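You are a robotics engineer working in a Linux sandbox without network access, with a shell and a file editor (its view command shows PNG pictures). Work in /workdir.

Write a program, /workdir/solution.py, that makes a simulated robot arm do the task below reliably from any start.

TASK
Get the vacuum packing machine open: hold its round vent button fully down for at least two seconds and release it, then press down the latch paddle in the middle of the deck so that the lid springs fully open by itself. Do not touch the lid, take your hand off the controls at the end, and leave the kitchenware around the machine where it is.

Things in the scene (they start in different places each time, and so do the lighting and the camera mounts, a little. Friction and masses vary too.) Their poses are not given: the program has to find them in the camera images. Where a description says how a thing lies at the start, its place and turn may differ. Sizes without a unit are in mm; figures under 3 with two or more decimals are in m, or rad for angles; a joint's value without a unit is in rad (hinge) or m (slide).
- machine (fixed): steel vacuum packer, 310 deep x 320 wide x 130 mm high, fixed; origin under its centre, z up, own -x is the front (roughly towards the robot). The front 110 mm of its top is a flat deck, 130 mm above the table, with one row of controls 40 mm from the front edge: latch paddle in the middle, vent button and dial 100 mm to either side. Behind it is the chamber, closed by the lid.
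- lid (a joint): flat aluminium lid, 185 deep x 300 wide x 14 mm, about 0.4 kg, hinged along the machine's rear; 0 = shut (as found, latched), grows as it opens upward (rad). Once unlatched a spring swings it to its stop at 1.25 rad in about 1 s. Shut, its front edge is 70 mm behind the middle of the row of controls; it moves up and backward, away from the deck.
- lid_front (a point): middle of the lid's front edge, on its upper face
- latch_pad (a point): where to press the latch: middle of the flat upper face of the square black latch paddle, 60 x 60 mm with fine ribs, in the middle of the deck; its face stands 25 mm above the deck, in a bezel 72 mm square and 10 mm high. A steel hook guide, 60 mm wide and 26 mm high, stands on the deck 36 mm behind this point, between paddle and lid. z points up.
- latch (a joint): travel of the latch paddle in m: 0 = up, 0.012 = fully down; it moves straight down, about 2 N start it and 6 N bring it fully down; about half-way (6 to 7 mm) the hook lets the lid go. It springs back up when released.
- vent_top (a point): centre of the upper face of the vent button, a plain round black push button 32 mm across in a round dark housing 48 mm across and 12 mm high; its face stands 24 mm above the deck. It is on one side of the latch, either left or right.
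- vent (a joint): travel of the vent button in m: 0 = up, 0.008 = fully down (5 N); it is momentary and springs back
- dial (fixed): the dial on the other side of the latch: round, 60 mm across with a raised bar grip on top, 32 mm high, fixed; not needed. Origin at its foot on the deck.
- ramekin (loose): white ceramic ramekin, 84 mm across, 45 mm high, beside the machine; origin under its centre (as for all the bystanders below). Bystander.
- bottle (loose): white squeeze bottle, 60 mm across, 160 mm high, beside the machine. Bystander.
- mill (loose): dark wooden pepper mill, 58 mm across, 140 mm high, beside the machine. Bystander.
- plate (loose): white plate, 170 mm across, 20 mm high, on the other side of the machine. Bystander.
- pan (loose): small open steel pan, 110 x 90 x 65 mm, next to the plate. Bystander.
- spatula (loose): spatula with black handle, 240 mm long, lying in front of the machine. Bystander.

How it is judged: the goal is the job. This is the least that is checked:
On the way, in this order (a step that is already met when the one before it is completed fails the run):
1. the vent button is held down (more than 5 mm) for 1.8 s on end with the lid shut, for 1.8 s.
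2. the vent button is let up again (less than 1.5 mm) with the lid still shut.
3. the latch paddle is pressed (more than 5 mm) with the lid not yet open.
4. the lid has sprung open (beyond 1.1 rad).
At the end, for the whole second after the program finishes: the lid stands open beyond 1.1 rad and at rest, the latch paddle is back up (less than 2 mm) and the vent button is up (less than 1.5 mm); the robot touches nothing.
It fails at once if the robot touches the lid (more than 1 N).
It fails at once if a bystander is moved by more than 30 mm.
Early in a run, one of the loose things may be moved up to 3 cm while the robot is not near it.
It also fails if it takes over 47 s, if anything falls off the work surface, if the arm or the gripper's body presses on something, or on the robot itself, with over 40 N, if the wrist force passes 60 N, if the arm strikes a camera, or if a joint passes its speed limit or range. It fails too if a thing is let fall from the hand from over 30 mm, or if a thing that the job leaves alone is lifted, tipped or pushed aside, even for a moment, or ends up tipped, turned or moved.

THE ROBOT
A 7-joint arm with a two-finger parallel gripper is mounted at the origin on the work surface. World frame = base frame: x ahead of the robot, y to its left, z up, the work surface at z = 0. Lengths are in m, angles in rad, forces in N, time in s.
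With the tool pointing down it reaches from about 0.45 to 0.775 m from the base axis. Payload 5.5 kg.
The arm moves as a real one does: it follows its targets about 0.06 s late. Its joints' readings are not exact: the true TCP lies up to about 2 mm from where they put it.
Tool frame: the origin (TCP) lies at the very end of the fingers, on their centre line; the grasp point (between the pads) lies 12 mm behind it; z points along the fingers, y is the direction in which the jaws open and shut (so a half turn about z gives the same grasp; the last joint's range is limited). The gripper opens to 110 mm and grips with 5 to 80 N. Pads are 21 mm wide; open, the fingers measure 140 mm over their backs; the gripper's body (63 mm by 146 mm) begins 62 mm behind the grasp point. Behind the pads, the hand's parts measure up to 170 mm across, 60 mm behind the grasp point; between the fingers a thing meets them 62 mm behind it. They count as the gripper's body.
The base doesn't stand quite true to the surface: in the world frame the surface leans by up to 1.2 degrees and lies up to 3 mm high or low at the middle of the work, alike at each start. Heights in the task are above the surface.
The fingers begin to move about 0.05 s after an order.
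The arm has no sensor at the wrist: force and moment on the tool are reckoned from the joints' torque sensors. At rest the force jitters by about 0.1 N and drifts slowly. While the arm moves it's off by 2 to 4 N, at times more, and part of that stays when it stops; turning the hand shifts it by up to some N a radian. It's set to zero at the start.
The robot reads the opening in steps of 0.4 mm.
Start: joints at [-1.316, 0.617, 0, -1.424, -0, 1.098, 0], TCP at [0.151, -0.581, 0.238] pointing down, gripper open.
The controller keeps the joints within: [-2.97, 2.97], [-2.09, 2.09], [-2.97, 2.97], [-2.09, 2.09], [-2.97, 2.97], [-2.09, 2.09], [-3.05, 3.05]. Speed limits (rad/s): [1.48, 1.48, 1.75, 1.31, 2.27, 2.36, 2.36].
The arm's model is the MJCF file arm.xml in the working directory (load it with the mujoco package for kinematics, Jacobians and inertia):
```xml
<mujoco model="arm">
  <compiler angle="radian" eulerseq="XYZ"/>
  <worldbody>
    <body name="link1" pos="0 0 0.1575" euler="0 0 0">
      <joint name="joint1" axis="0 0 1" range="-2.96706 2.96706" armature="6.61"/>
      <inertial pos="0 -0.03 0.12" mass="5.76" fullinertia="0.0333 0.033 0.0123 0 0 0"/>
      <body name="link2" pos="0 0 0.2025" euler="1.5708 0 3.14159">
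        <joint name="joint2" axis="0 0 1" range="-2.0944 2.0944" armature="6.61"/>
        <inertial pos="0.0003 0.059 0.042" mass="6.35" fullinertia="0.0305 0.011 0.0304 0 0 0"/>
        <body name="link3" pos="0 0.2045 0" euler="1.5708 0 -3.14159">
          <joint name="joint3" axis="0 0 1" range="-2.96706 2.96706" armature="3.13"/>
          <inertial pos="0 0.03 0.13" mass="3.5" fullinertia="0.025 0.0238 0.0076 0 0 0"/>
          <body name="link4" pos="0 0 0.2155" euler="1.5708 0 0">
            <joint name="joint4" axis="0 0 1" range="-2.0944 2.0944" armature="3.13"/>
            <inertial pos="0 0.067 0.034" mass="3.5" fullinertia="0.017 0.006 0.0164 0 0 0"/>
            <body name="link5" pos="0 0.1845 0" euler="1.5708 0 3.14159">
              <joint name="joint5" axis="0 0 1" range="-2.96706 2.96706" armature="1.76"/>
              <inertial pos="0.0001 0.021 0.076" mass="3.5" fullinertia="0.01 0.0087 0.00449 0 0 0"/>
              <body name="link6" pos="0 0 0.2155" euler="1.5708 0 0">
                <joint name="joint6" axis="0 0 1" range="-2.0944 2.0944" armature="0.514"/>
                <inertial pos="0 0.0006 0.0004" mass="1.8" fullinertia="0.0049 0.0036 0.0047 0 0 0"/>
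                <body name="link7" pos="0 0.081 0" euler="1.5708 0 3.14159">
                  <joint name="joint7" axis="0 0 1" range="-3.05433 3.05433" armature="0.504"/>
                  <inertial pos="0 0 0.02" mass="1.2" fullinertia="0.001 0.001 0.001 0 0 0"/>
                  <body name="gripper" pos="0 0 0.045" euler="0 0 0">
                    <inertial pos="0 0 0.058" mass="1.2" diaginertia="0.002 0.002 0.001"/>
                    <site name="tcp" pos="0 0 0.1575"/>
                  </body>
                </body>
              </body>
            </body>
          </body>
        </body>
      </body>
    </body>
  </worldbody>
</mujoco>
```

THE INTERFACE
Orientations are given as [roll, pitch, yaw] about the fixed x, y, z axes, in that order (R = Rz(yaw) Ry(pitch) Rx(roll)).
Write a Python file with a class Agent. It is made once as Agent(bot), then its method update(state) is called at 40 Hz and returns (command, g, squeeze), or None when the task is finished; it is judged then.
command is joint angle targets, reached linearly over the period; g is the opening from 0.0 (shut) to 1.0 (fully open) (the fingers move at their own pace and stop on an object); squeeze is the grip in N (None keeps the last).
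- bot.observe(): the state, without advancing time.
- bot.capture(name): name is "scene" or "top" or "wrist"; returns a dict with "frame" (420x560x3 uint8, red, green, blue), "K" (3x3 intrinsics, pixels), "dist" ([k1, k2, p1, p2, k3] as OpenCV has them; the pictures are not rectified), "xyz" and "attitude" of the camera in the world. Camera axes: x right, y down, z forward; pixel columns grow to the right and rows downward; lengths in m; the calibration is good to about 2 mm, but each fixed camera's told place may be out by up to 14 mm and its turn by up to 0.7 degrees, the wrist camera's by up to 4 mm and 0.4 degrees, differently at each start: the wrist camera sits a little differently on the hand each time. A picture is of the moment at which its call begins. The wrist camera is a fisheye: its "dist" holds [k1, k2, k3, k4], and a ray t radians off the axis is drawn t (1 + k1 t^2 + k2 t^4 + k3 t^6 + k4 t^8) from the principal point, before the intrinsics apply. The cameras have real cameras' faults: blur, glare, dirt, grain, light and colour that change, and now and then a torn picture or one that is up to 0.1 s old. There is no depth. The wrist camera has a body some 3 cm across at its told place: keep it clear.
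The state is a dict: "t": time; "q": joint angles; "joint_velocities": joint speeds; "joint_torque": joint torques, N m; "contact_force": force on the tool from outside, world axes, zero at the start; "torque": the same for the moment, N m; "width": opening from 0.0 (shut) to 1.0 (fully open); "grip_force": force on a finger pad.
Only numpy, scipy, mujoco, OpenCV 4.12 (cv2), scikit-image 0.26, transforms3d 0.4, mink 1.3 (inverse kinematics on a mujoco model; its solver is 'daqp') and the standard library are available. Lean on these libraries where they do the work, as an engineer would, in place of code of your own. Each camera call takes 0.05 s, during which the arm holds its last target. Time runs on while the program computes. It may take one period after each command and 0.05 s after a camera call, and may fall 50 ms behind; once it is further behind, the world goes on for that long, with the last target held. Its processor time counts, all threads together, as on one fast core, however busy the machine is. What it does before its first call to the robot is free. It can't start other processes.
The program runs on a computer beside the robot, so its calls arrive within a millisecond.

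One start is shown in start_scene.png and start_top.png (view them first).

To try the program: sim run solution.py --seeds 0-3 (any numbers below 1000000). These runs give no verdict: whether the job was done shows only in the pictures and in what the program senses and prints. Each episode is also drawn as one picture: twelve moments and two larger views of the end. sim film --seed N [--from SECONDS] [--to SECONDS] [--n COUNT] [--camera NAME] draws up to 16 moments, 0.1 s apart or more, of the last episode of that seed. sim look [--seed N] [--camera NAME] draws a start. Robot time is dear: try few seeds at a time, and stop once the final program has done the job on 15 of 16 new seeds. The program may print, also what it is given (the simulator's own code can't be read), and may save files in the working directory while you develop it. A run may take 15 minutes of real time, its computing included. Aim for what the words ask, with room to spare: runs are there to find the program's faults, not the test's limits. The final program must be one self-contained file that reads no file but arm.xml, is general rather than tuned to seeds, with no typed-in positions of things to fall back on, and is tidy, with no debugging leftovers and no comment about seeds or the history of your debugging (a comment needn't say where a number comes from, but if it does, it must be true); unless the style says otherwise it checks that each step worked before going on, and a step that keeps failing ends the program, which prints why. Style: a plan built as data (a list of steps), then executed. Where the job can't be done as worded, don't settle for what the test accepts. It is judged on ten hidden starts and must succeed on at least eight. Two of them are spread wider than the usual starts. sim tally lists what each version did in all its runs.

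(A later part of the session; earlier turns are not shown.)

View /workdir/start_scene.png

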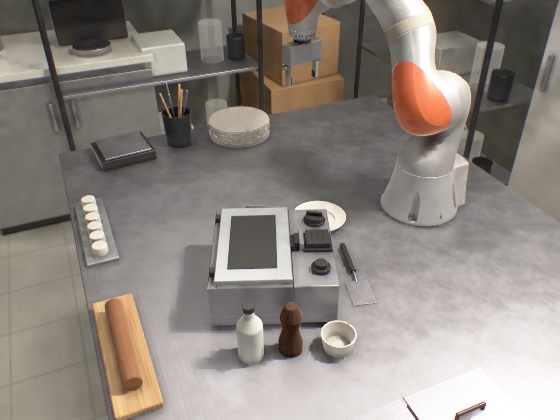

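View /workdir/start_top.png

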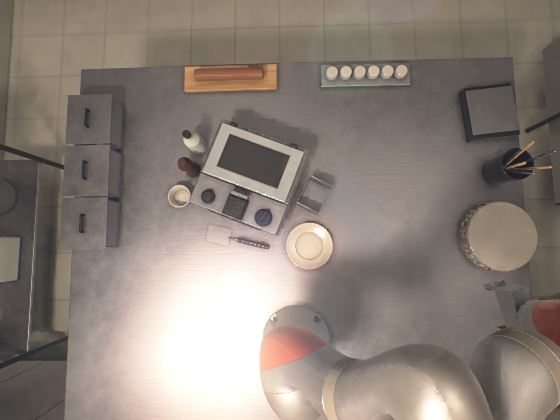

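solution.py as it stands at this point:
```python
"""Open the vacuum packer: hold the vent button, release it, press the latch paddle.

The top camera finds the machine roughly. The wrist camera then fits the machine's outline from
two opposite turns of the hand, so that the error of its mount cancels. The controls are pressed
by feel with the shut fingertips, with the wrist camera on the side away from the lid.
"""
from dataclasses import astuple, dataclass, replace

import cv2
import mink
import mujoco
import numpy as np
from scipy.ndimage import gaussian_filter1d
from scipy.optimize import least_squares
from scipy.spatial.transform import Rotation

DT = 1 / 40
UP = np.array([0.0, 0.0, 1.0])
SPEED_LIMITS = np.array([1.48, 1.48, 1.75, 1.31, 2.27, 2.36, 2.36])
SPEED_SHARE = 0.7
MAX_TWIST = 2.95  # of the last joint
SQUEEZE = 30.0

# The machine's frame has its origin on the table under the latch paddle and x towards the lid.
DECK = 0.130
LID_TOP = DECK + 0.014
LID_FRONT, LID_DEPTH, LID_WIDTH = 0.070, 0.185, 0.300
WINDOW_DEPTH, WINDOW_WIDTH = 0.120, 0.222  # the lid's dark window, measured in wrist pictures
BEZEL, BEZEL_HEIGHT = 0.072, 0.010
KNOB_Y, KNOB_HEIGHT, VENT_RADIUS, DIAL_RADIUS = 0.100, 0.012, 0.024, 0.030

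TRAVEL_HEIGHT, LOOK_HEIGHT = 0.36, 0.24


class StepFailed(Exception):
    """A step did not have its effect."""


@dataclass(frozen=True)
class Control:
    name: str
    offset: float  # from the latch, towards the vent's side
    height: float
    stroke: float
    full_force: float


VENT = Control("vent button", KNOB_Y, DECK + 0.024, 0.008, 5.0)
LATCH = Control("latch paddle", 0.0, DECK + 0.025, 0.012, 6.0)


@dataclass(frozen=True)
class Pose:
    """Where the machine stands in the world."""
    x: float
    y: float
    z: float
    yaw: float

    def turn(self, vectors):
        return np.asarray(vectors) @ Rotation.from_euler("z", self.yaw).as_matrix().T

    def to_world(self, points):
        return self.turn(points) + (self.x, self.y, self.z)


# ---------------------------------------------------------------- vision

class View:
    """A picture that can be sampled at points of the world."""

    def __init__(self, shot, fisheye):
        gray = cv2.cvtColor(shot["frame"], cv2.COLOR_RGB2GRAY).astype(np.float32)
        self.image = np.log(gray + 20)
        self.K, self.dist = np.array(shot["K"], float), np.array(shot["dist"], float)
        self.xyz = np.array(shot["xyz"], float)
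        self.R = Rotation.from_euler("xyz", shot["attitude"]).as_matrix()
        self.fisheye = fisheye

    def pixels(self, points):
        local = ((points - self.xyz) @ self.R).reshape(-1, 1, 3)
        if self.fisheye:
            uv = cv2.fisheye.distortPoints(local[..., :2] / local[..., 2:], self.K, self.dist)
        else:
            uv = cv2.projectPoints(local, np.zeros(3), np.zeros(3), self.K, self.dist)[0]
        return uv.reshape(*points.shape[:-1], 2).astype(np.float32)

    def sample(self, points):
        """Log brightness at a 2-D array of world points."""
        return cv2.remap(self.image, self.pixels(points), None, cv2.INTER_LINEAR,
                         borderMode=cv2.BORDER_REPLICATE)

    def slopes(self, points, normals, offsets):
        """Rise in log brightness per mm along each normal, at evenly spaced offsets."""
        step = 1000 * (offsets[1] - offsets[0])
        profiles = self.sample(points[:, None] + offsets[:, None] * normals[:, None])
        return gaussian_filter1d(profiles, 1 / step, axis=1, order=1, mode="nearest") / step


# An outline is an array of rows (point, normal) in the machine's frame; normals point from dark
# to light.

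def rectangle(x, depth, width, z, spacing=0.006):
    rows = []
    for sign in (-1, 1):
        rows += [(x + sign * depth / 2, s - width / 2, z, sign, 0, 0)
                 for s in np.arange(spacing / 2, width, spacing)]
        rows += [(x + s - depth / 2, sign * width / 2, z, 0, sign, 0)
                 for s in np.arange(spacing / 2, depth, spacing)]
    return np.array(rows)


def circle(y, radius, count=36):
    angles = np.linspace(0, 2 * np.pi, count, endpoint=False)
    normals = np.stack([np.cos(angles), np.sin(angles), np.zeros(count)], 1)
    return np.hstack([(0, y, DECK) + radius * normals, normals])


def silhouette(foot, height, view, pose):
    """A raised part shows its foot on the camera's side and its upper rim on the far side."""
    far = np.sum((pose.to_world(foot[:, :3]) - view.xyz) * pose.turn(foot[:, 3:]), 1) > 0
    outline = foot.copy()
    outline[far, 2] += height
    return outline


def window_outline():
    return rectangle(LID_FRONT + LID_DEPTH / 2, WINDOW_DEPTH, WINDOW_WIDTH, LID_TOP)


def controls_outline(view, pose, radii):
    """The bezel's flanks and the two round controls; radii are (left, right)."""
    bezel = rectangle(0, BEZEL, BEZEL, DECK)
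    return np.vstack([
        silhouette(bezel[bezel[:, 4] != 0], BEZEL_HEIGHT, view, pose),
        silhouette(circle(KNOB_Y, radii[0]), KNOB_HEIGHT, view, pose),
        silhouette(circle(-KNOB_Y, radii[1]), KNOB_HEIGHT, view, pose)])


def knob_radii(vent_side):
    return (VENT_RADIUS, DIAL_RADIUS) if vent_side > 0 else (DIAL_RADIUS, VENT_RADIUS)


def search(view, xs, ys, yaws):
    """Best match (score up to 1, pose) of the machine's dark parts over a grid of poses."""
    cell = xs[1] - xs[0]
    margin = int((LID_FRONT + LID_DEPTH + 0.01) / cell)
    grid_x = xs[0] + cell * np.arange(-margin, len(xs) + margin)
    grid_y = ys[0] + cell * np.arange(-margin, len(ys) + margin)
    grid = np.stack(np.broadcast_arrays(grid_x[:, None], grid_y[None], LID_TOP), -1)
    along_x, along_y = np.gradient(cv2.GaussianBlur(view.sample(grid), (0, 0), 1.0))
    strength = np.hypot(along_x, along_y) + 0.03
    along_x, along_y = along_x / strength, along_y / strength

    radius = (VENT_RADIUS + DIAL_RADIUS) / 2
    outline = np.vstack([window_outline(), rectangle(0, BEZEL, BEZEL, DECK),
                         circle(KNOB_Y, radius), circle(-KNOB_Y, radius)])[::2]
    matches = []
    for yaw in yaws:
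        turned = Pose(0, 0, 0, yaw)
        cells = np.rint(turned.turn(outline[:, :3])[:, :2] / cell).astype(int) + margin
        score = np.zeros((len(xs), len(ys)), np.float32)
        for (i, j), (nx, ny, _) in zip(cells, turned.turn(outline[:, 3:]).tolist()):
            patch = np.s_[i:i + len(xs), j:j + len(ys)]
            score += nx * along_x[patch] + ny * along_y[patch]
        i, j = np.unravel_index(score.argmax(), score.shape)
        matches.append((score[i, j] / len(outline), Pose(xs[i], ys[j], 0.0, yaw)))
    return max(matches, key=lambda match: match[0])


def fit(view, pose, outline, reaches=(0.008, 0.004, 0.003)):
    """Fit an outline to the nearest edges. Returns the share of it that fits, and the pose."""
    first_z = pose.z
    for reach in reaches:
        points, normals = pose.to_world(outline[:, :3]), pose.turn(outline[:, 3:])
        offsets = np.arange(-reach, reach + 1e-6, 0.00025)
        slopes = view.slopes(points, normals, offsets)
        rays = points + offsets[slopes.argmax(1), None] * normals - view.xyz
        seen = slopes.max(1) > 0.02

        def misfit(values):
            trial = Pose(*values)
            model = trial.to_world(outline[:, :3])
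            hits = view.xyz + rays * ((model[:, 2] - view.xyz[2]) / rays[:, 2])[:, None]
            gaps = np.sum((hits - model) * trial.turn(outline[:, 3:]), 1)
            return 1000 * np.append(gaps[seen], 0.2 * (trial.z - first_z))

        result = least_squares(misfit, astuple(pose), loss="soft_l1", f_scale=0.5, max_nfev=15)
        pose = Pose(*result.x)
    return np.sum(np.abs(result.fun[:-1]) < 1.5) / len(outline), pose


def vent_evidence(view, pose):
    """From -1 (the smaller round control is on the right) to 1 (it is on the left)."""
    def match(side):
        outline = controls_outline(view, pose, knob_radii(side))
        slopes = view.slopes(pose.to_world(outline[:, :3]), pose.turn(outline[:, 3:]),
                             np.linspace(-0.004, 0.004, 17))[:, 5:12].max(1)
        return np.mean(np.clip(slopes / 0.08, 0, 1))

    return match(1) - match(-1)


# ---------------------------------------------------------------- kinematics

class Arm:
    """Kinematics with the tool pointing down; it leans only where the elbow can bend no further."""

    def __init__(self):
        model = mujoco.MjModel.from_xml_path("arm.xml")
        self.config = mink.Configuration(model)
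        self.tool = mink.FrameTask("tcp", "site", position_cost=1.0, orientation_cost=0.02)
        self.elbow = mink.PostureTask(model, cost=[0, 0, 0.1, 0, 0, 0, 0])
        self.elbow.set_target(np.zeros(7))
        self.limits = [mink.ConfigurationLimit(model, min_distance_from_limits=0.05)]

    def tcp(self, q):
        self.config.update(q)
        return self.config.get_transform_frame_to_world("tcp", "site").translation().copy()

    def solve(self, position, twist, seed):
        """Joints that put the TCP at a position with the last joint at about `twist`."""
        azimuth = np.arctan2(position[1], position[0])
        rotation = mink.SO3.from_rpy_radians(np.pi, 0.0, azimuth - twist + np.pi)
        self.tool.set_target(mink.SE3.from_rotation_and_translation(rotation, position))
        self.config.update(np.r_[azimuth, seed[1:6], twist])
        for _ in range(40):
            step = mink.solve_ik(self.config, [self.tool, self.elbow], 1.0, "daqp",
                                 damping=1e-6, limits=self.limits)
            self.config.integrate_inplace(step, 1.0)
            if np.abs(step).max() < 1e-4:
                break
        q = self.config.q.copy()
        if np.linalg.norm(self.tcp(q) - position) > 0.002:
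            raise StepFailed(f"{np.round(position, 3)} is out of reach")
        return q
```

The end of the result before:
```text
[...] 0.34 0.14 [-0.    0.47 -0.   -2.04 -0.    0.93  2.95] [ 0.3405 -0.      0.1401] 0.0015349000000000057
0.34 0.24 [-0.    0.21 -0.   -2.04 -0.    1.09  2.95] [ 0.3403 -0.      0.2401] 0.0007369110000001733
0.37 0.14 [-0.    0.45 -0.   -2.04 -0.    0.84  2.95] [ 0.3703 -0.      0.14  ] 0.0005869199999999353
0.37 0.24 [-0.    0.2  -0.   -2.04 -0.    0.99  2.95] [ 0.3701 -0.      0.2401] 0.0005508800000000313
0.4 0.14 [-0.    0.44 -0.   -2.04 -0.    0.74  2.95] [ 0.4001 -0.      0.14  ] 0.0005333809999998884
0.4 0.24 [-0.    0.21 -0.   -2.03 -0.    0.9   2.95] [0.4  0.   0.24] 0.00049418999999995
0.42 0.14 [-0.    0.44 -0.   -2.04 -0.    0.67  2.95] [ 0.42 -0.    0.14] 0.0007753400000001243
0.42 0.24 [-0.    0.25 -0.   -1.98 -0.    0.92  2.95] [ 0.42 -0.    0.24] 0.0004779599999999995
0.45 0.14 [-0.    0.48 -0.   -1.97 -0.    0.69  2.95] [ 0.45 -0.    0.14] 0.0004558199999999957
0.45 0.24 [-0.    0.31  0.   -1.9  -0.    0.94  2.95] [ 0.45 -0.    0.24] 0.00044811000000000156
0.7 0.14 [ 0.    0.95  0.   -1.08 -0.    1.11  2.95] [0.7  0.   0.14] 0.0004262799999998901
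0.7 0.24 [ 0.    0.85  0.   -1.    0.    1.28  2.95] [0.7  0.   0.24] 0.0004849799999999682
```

```bash
cd /workdir; python - <<'E'
s=open('solution.py').read()
s=s.replace('''LID_TOP = DECK + 0.014
LID_FRONT, LID_DEPTH, LID_WIDTH = 0.070, 0.185, 0.300
WINDOW_DEPTH, WINDOW_WIDTH = 0.120, 0.222  # the lid's dark window, measured in wrist pictures
BEZEL, BEZEL_HEIGHT = 0.072, 0.010
KNOB_Y, KNOB_HEIGHT, VENT_RADIUS, DIAL_RADIUS = 0.100, 0.012, 0.024, 0.030
''','''LID_FRONT, LID_DEPTH, LID_WIDTH = 0.070, 0.185, 0.300
BEZEL, BEZEL_HEIGHT = 0.072, 0.010
KNOB_Y = 0.100
# The lid's dark window and the height of the dial's body are estimated from wrist pictures.
WINDOW_X, WINDOW_Z, WINDOW_DEPTH, WINDOW_WIDTH = 0.166, 0.148, 0.120, 0.222
VENT_HOUSING, DIAL_BODY = (0.024, 0.012), (0.030, 0.018)  # radius, height
EITHER_KNOB = (0.027, 0.015)
''')
s=s.replace("rectangle(LID_FRONT + LID_DEPTH / 2, WINDOW_DEPTH, WINDOW_WIDTH, LID_TOP)","rectangle(WINDOW_X, WINDOW_DEPTH, WINDOW_WIDTH, WINDOW_Z)")
a=s.index('def controls_outline');b=s.index('def search')
s=s[:a]+'''def controls_outline(view, pose, vent_side):
    """The bezel's flanks and both round controls; vent_side is 1 (left), -1 or 0 (not known)."""
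    bezel = rectangle(0, BEZEL, BEZEL, DECK)
    parts = [silhouette(bezel[bezel[:, 4] != 0], BEZEL_HEIGHT, view, pose)]
    for side in (1, -1):
        radius, height = {1: VENT_HOUSING, -1: DIAL_BODY, 0: EITHER_KNOB}[side * vent_side]
        parts.append(silhouette(circle(side * KNOB_Y, radius), height, view, pose))
    return np.vstack(parts)


'''+s[b:]
s=s.replace("grid_y[None], LID_TOP)","grid_y[None], WINDOW_Z)").replace("radius = (VENT_RADIUS + DIAL_RADIUS) / 2","radius = EITHER_KNOB[0]").replace("pose, knob_radii(side))","pose, side)")
s+='''

# ---------------------------------------------------------------- the job

class Agent:
    """Runs a plan of steps. Each step is a generator that yields once per control period."""

    def __init__(self, bot):
        self.arm = Arm()
        self.bot = bot
        self.state = self.command = None
        self.machine = None
        self.vent_side = 0
        self.first_look = None
        self.half_turn = 0.0
        self.plan = [
            ("find the machine", self.find_machine, ()),
            ("move over the deck", self.move_over_deck, ()),
            ("look at the machine", self.look_at_machine, ()),
            ("look again with the hand turned", self.look_turned, ()),
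            ("hold the vent button", self.press, (VENT, 2.5)),
            ("press the latch", self.press, (LATCH, 0.5)),
            ("withdraw", self.withdraw, ()),
            ("check that the lid is open", self.check_lid, ()),
        ]
        self.run = self.execute()

    def update(self, state):
        self.state = state
        if self.command is None:
            self.command = np.array(state["q"], float)
        if next(self.run, "finished") == "finished":
            return None
        return self.command, 0.0, SQUEEZE

    def execute(self):
        for name, step, arguments in self.plan:
            for attempt in range(1, ATTEMPTS + 1):
                try:
                    yield from step(*arguments)
                    break
                except StepFailed as reason:
                    print(f"{name}: attempt {attempt} failed: {reason}")
                    yield from self.wait(0.2)
            else:
                print(f"Stopped: could not {name}.")
                return
        print("Done: the lid is open.")

    # ---- motion

    def wait(self, seconds):
        for _ in range(round(seconds / DT)):
            yield

    def move_joints(self, goal):
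        start = self.command
        duration = max(0.6, np.max(1.875 * np.abs(goal - start) / (SPEED_SHARE * SPEED_LIMITS)))
        for share in minimum_jerk(duration):
            self.command = start + share * (goal - start)
            yield

    def twist_at(self, position):
        """Angle of the last joint that lines the jaws up with the row of controls, or nearly."""
        twist = np.arctan2(position[1], position[0]) - self.machine.yaw + self.half_turn
        return np.clip(twist, -MAX_TWIST, MAX_TWIST)

    def joints_at(self, position):
        return self.arm.solve(position, self.twist_at(position), self.command)

    def move_line(self, goal, speed=0.15):
        start = self.arm.tcp(self.command)
        for share in minimum_jerk(max(0.5, 1.875 * np.linalg.norm(goal - start) / speed)):
            self.command = self.joints_at(start + share * (goal - start))
            yield

    def wrist_view(self):
        yield from self.wait(0.3)
        return View(self.bot.capture("wrist"), fisheye=True)

    # ---- steps

    def find_machine(self):
        scores = []
        for camera in ("top", "scene"):
            score, self.machine = search(
                View(self.bot.capture(camera), fisheye=False), np.arange(0.28, 0.80, 0.005),
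                np.arange(-0.48, 0.48, 0.005), np.radians(np.arange(-75, 76, 3)))
            yield
            if score > 0.55:
                return
            scores.append(score)
        raise StepFailed(f"the fixed cameras' best match is only {max(scores):.2f}")

    def move_over_deck(self):
        raised = np.r_[self.arm.tcp(self.command)[:2], TRAVEL_HEIGHT]
        yield from self.move_joints(self.arm.solve(raised, self.command[6], self.command))
        for height in (TRAVEL_HEIGHT, LOOK_HEIGHT):
            yield from self.move_joints(self.joints_at(self.machine.to_world(height * UP)))

    def look_at_machine(self):
        view = yield from self.wrist_view()
        shifts = np.arange(-0.06, 0.061, 0.003)
        _, pose = search(view, self.machine.x + shifts, self.machine.y + shifts,
                         self.machine.yaw + np.radians(np.arange(-6, 6.1, 1.5)))
        share, pose = fit(view, pose, np.vstack([window_outline(), controls_outline(view, pose, 0)]))
        if share < 0.55:
            raise StepFailed(f"only {share:.0%} of the machine's outline fits")
        evidence = vent_evidence(view, pose)
        self.machine, self.first_look = pose, (view, evidence)

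    def look_turned(self):
        above = self.machine.to_world(LOOK_HEIGHT * UP)
        self.half_turn = np.copysign(np.pi, self.machine.yaw - np.arctan2(above[1], above[0]))
        yield from self.move_joints(self.joints_at(above))
        view = yield from self.wrist_view()
        first_view, evidence = self.first_look
        _, pose = fit(view, self.machine, controls_outline(view, self.machine, 0), (0.014, 0.008, 0.005))
        evidence += vent_evidence(view, pose)
        if abs(evidence) < 0.15:
            raise StepFailed("cannot tell the vent button from the dial")
        side = int(np.sign(evidence))
        share, second = fit(view, pose, controls_outline(view, pose, side))
        _, first = fit(first_view, self.machine, np.vstack([window_outline(), controls_outline(first_view, self.machine, side)]))
        print('LOOK', evidence, self.first_look[1], share, first, second)
        if share < 0.4 or np.hypot(first.x - second.x, first.y - second.y) > 0.02:
            raise StepFailed("the two wrist views disagree")
        self.machine, self.vent_side = Pose(*np.mean([astuple(first), astuple(second)], 0)), side

    def press(self, control, hold):
        """Push a control down to its stop, hold it there and let it up again."""
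        face = self.machine.to_world((0, self.vent_side * control.offset, control.height))
        yield from self.move_line(face + HOVER * UP)
        try:
            yield from self.move_line(face + 0.014 * UP)
            position = face + 0.014 * UP
            free = []
            for _ in range(20):
                position = position - 0.008 * DT * UP
                self.command = self.joints_at(position)
                free.append(self.state["contact_force"][2])
                yield
            zero = np.mean(free[-10:])
            while self.state["contact_force"][2] - zero < control.full_force + 4 and position[2] > face[2] - 0.022:
                position = position - 0.006 * DT * UP
                self.command = self.joints_at(position)
                yield
            print(control.name, face, zero, position - face)
            self.command = np.array(self.state["q"])
            yield from self.wait(hold)
        finally:
            pass
        yield from self.move_line(face + HOVER * UP, 0.08)

    def withdraw(self):
        above = self.machine.to_world(CHECK_HEIGHT * UP)
        yield from self.move_line(above, 0.25)
        self.half_turn = 0.0
        yield from self.move_joints(self.joints_at(above))

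    def check_lid(self):
        view = yield from self.wrist_view()
'''
s=s.replace("TRAVEL_HEIGHT, LOOK_HEIGHT = 0.36, 0.24","TRAVEL_HEIGHT, LOOK_HEIGHT, CHECK_HEIGHT = 0.36, 0.24, 0.28\nHOVER = 0.035\nATTEMPTS = 3")
s=s.replace('''class Arm:''','''def minimum_jerk(duration):
    """Share of a move done after each control period; its peak rate is 1.875 / duration."""
    u = np.linspace(0, 1, int(np.ceil(duration / DT)) + 1)[1:]
    return u ** 3 * (10 - 15 * u + 6 * u ** 2)


class Arm:''')
open('solution.py','w').write(s)
E
cat > tail.py <<'E'

import pickle,time
_A=Agent
class _Bot:
    def __init__(s,b,rec): s.b=b;s.rec=rec
    def capture(s,n):
        c=s.b.capture(n);s.rec['shots'].append((n,c));return c
class Agent(_A):
    def __init__(s,bot):
        s.rec={'shots':[],'log':[]};super().__init__(_Bot(bot,s.rec))
    def update(s,st):
        r=super().update(st)
        s.rec['log'].append(np.r_[st['t'],s.arm.tcp(np.array(st['q'])),st['contact_force'],s.arm.tcp(s.command),st['q']])
        if r is None:
            s.rec['m']=astuple(s.machine);s.rec['side']=s.vent_side
            n=f'/workdir/data/run_{time.time():.3f}.pkl';pickle.dump(s.rec,open(n,'wb'));print(n)
        return r
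E
cat solution.py tail.py > dev.py; sim run dev.py --seeds 12,19
```

```text
seed 12: ran (30.81 s, 0.06 s of it while the program computed)
  peaks (forces smoothed over 0.04 s; joint_speed as a share of its limit): {'wrist_N': 14.69, 'joint_speed': 0.7}
  printed:
    LOOK -0.8481171172650098 -0.40604004991662157 0.59375 Pose(x=np.float64(0.4344569924742675), y=np.float64(0.07317336187777765), z=np.float64(0.0010944675215772575), yaw=np.float64(-0.1286668606168464)) Pose(x=np.float64(0.43277990276852285), y=np.float64(0.0737855179063709), z=np.float64(-0.001283418188338893), yaw=np.float64(-0.1284340850056409))
    vent button [ 0.42079878 -0.02569544  0.15390552] 0.44257462879262893 [ 0.      0.     -0.0083]
    latch paddle [0.43361845 0.07347944 0.15490552] 0.9259885894957112 [ 0.       0.      -0.01145]
    Done: the lid is open.
    /workdir/data/run_1799222707.351.pkl
seed 19: ran (30.38 s, 0.06 s of it while the program computed)
  peaks (forces smoothed over 0.04 s; joint_speed as a share of its limit): {'wrist_N': 11.78, 'joint_speed': 0.7}
  printed:
    LOOK 0.8729064275888352 0.43884301300446776 0.7083333333333334 Pose(x=np.float64(0.5218355354828644), y=np.float64(0.18500538025947236), z=np.float64(0.0008642700120713872), yaw=np.float64(-0.6783402184772024)) Pose(x=np.float64(0.5218709017967612), y=np.float64(0.18252689775619382), z=np.float64(0.0008911145291344879), yaw=np.float64(-0.6816719937943048))
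    vent button [0.584733   0.26152303 0.15487769] -2.2262570242701822 [ 0.       0.      -0.00575]
    latch paddle [0.52185322 0.18376614 0.15587769] -1.3459692344713596 [ 0.       0.      -0.01085]
    Done: the lid is open.
    /workdir/data/run_1799222706.628.pkl
seed 12 drawn, picture: /workdir/pics/film_7_12.png
seed 19 drawn, picture: /workdir/pics/film_7_19.png
2 run
```

```bash
cd /workdir; cat > plot.py <<'E'
import pickle,glob,sys,numpy as np,cv2
rows=[]
for f in sorted(glob.glob('data/run_*'))[-int(sys.argv[1]):]:
    D=pickle.load(open(f,'rb'));L=np.array(D['log']);m=D['m']
    im=np.full((420,1300,3),255,np.uint8)
    for k in range(-4,17,2):
        y=int(330-k*19);cv2.line(im,(0,y),(1300,y),(225,)*3);cv2.putText(im,str(k),(0,y),0,.4,(0,0,0))
    t=L[:,0]
    for k in range(8,40): cv2.putText(im,str(k),(int((k-8)*30),415),0,.35,(0,0,0))
    for v,c in((L[:,6],(0,0,255)),((L[:,3]-m[2]-.144)*500,(255,0,0)),(np.hypot(L[:,4],L[:,5]),(0,180,0))):
        cv2.polylines(im,[np.c_[(t-8)*30,330-v*19].astype(np.int32)],False,c)
    im[:,800:]=255
    for k in range(-4,17,2):
        y=int(330-k*19);cv2.line(im,(800,y),(1300,y),(225,)*3)
    d=(m[2]+.154-L[:,3])*1000
    for k in range(-14,18,2): cv2.putText(im,str(k),(int(1040+k*15),415),0,.35,(0,0,0))
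    for (x,y,tt) in zip(d,L[:,6],t):
        if x>-15: cv2.circle(im,(int(1040+x*15),int(330-y*19)),1,(0,0,255) if tt<t[np.argmax(d>3)]+5.5 else (255,0,0))
    rows.append(np.hstack([im,D['shots'][-1][1]['frame'][...,::-1]]))
cv2.imwrite('m.png',np.vstack(rows))
E
python plot.py 2
```

View /workdir/m.png

View /workdir/pics/film_7_12.png

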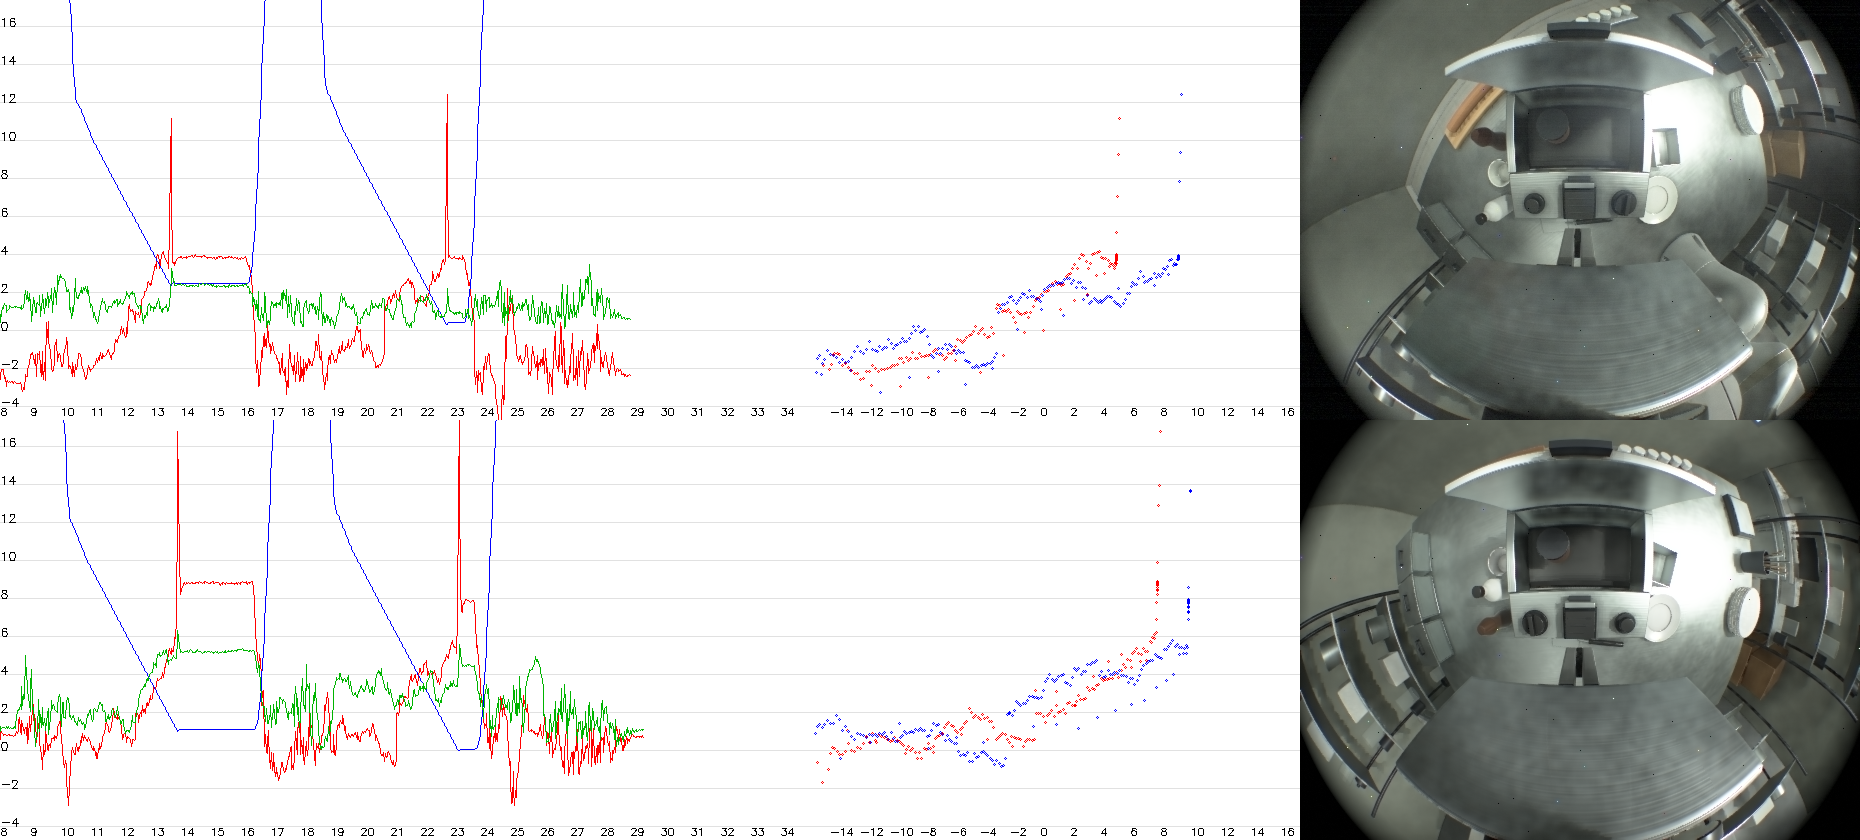

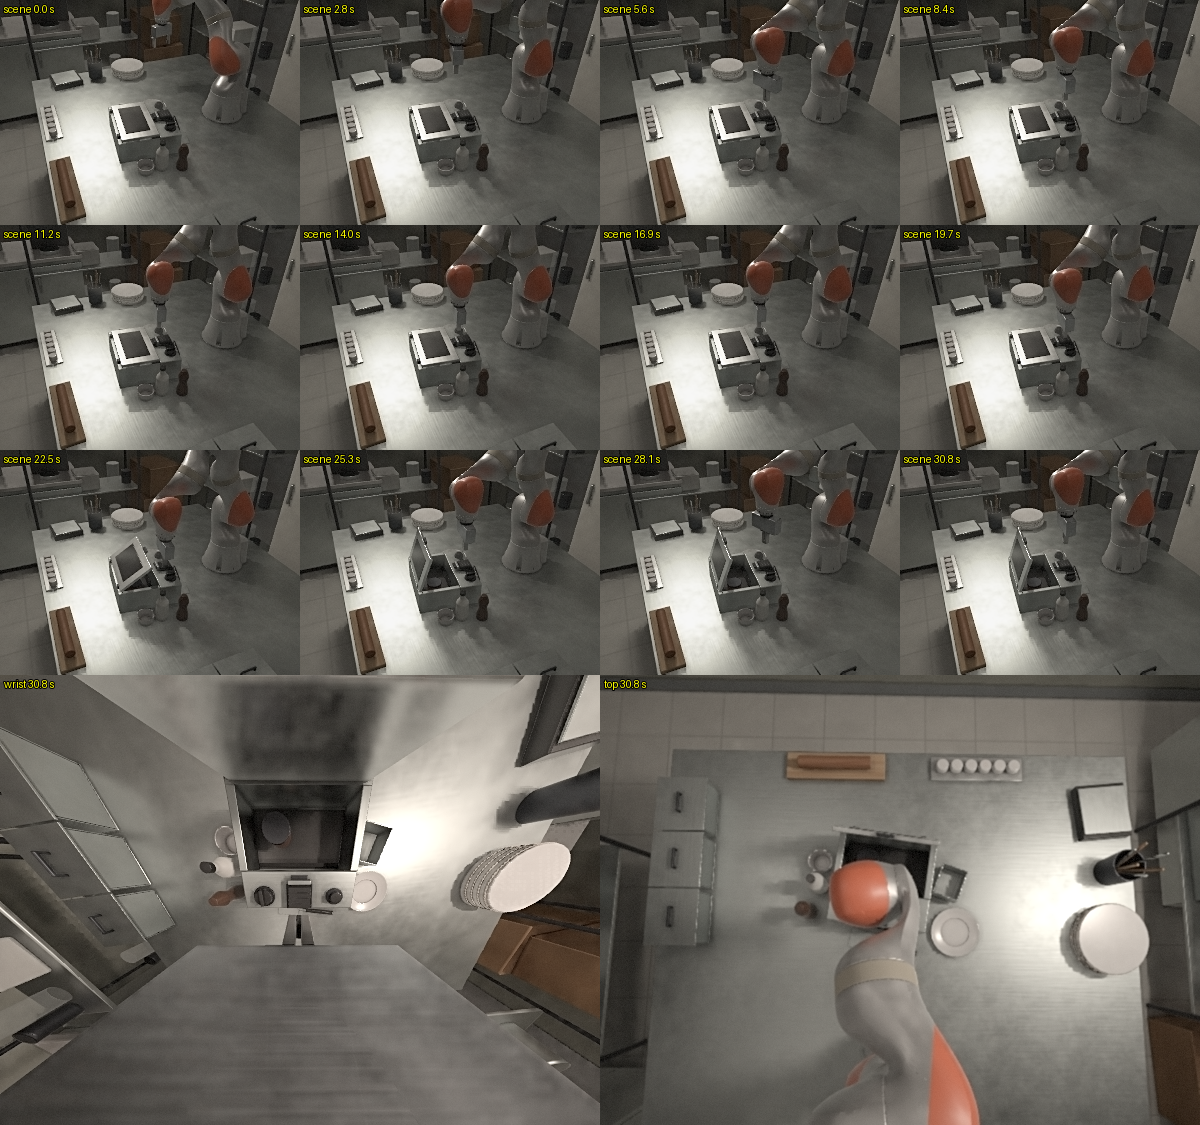

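```bash
cd /workdir; cat > t5.py <<'E'
from solution import *
import pickle,glob,time
np.set_printoptions(precision=3,suppress=True,linewidth=200)
HINGE=np.array([.255,0,.141])
def lid_edge(angle):
    face=rectangle(0,.014,.3,0,0.007)
    out,thick=np.array([-np.cos(angle),0,np.sin(angle)]),np.array([np.sin(angle),0,np.cos(angle)])
    axes=np.array([thick,[0,1,0],out])
    return np.hstack([HINGE+.185*out+face[:,:3]@axes,face[:,3:]@axes])
rows=[]
for f in sorted(glob.glob('data/run*')):
    D=pickle.load(open(f,'rb'));m=Pose(*D['m']);row=[]
    for k in(1,2,3):
        c=D['shots'][k][1];v=View(c,True);im=cv2.resize(c['frame'][...,::-1],None,fx=3,fy=3,interpolation=cv2.INTER_CUBIC)
        o=controls_outline(v,m,D['side'])
        if k==1:o=np.vstack([o,window_outline()])
        if k<3: s,p=fit(v,m,o);print(s)
        else:
            p=m;o=np.vstack([o,lid_edge(1.25)]);print('window',fit(v,m,window_outline())[0])
            A=np.arange(0,1.5,.02);S=[]
            for a in A:
                e=lid_edge(a);S.append(np.clip(np.abs(v.slopes(m.to_world(e[:,:3]),m.turn(e[:,3:]),np.linspace(-.004,.004,17))[:,5:12]).max(1)/.08,0,1).mean())
            print(np.array(S),A[np.argmax(S)])
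        for u in v.pixels(p.to_world(o[:,:3])): cv2.circle(im,tuple(np.rint(u*3+1).astype(int).tolist()),1,(0,0,255),-1)
        row.append(im[0:800,380:1300] if k==3 else im[0:800,560:1120])
    rows.append(np.hstack(row))
cv2.imwrite('m.png',np.vstack(rows))
for f in sorted(glob.glob('data/start*')):
    D=pickle.load(open(f,'rb'))
    for c in('top','scene'):
        v=View(D[c],False);print(c,search(v,np.arange(.28,.8,.005),np.arange(-.48,.48,.005),np.radians(np.arange(-75,76,3))))
    print('absent',search(View(D['top'],False),np.arange(.28,.8,.005),np.arange(-.8,-.35,.005),np.radians(np.arange(-75,76,3)))[0])
E
python t5.py
```

View /workdir/m.png

```text
0.8904761904761904
0.7291666666666666
window 0.2807017543859649
[0.113 0.097 0.086 0.127 0.135 0.132 0.157 0.193 0.224 0.197 0.229 0.291 0.328 0.241 0.241 0.366 0.351 0.223 0.229 0.309 0.29  0.224 0.243 0.306 0.286 0.218 0.237 0.281 0.238 0.207 0.221 0.229 0.269
 0.246 0.206 0.251 0.304 0.304 0.293 0.3   0.322 0.316 0.409 0.404 0.351 0.338 0.41  0.447 0.498 0.342 0.34  0.411 0.388 0.27  0.257 0.203 0.182 0.194 0.27  0.55  0.479 0.342 0.711 0.774 0.467 0.544
 0.636 0.371 0.318 0.307 0.303 0.294 0.279 0.237 0.237] 1.26
0.8523809523809524
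0.6041666666666666
window 0.2894736842105263
[0.127 0.085 0.09  0.127 0.15  0.178 0.217 0.271 0.273 0.294 0.278 0.341 0.455 0.418 0.229 0.444 0.47  0.388 0.253 0.364 0.406 0.28  0.277 0.343 0.37  0.27  0.229 0.244 0.277 0.204 0.195 0.23  0.239
 0.202 0.22  0.224 0.236 0.241 0.279 0.259 0.258 0.299 0.397 0.34  0.283 0.319 0.351 0.391 0.391 0.305 0.279 0.326 0.341 0.249 0.234 0.193 0.176 0.215 0.235 0.405 0.545 0.404 0.523 0.842 0.712 0.422
 0.645 0.546 0.219 0.244 0.276 0.129 0.063 0.042 0.039] 1.26
top (np.float32(0.8430752), Pose(x=np.float64(0.43000000000000016), y=np.float64(0.1850000000000006), z=0.0, yaw=np.float64(0.47123889803846897)))
scene (np.float32(0.67468554), Pose(x=np.float64(0.4500000000000002), y=np.float64(0.1850000000000006), z=0.0, yaw=np.float64(0.47123889803846897)))
absent 0.33091202
top (np.float32(0.8515621), Pose(x=np.float64(0.4750000000000002), y=np.float64(-0.07499999999999962), z=0.0, yaw=np.float64(-0.10471975511965978)))
scene (np.float32(0.7358851), Pose(x=np.float64(0.4550000000000002), y=np.float64(-0.06999999999999962), z=0.0, yaw=np.float64(-0.10471975511965978)))
absent 0.27403358
```

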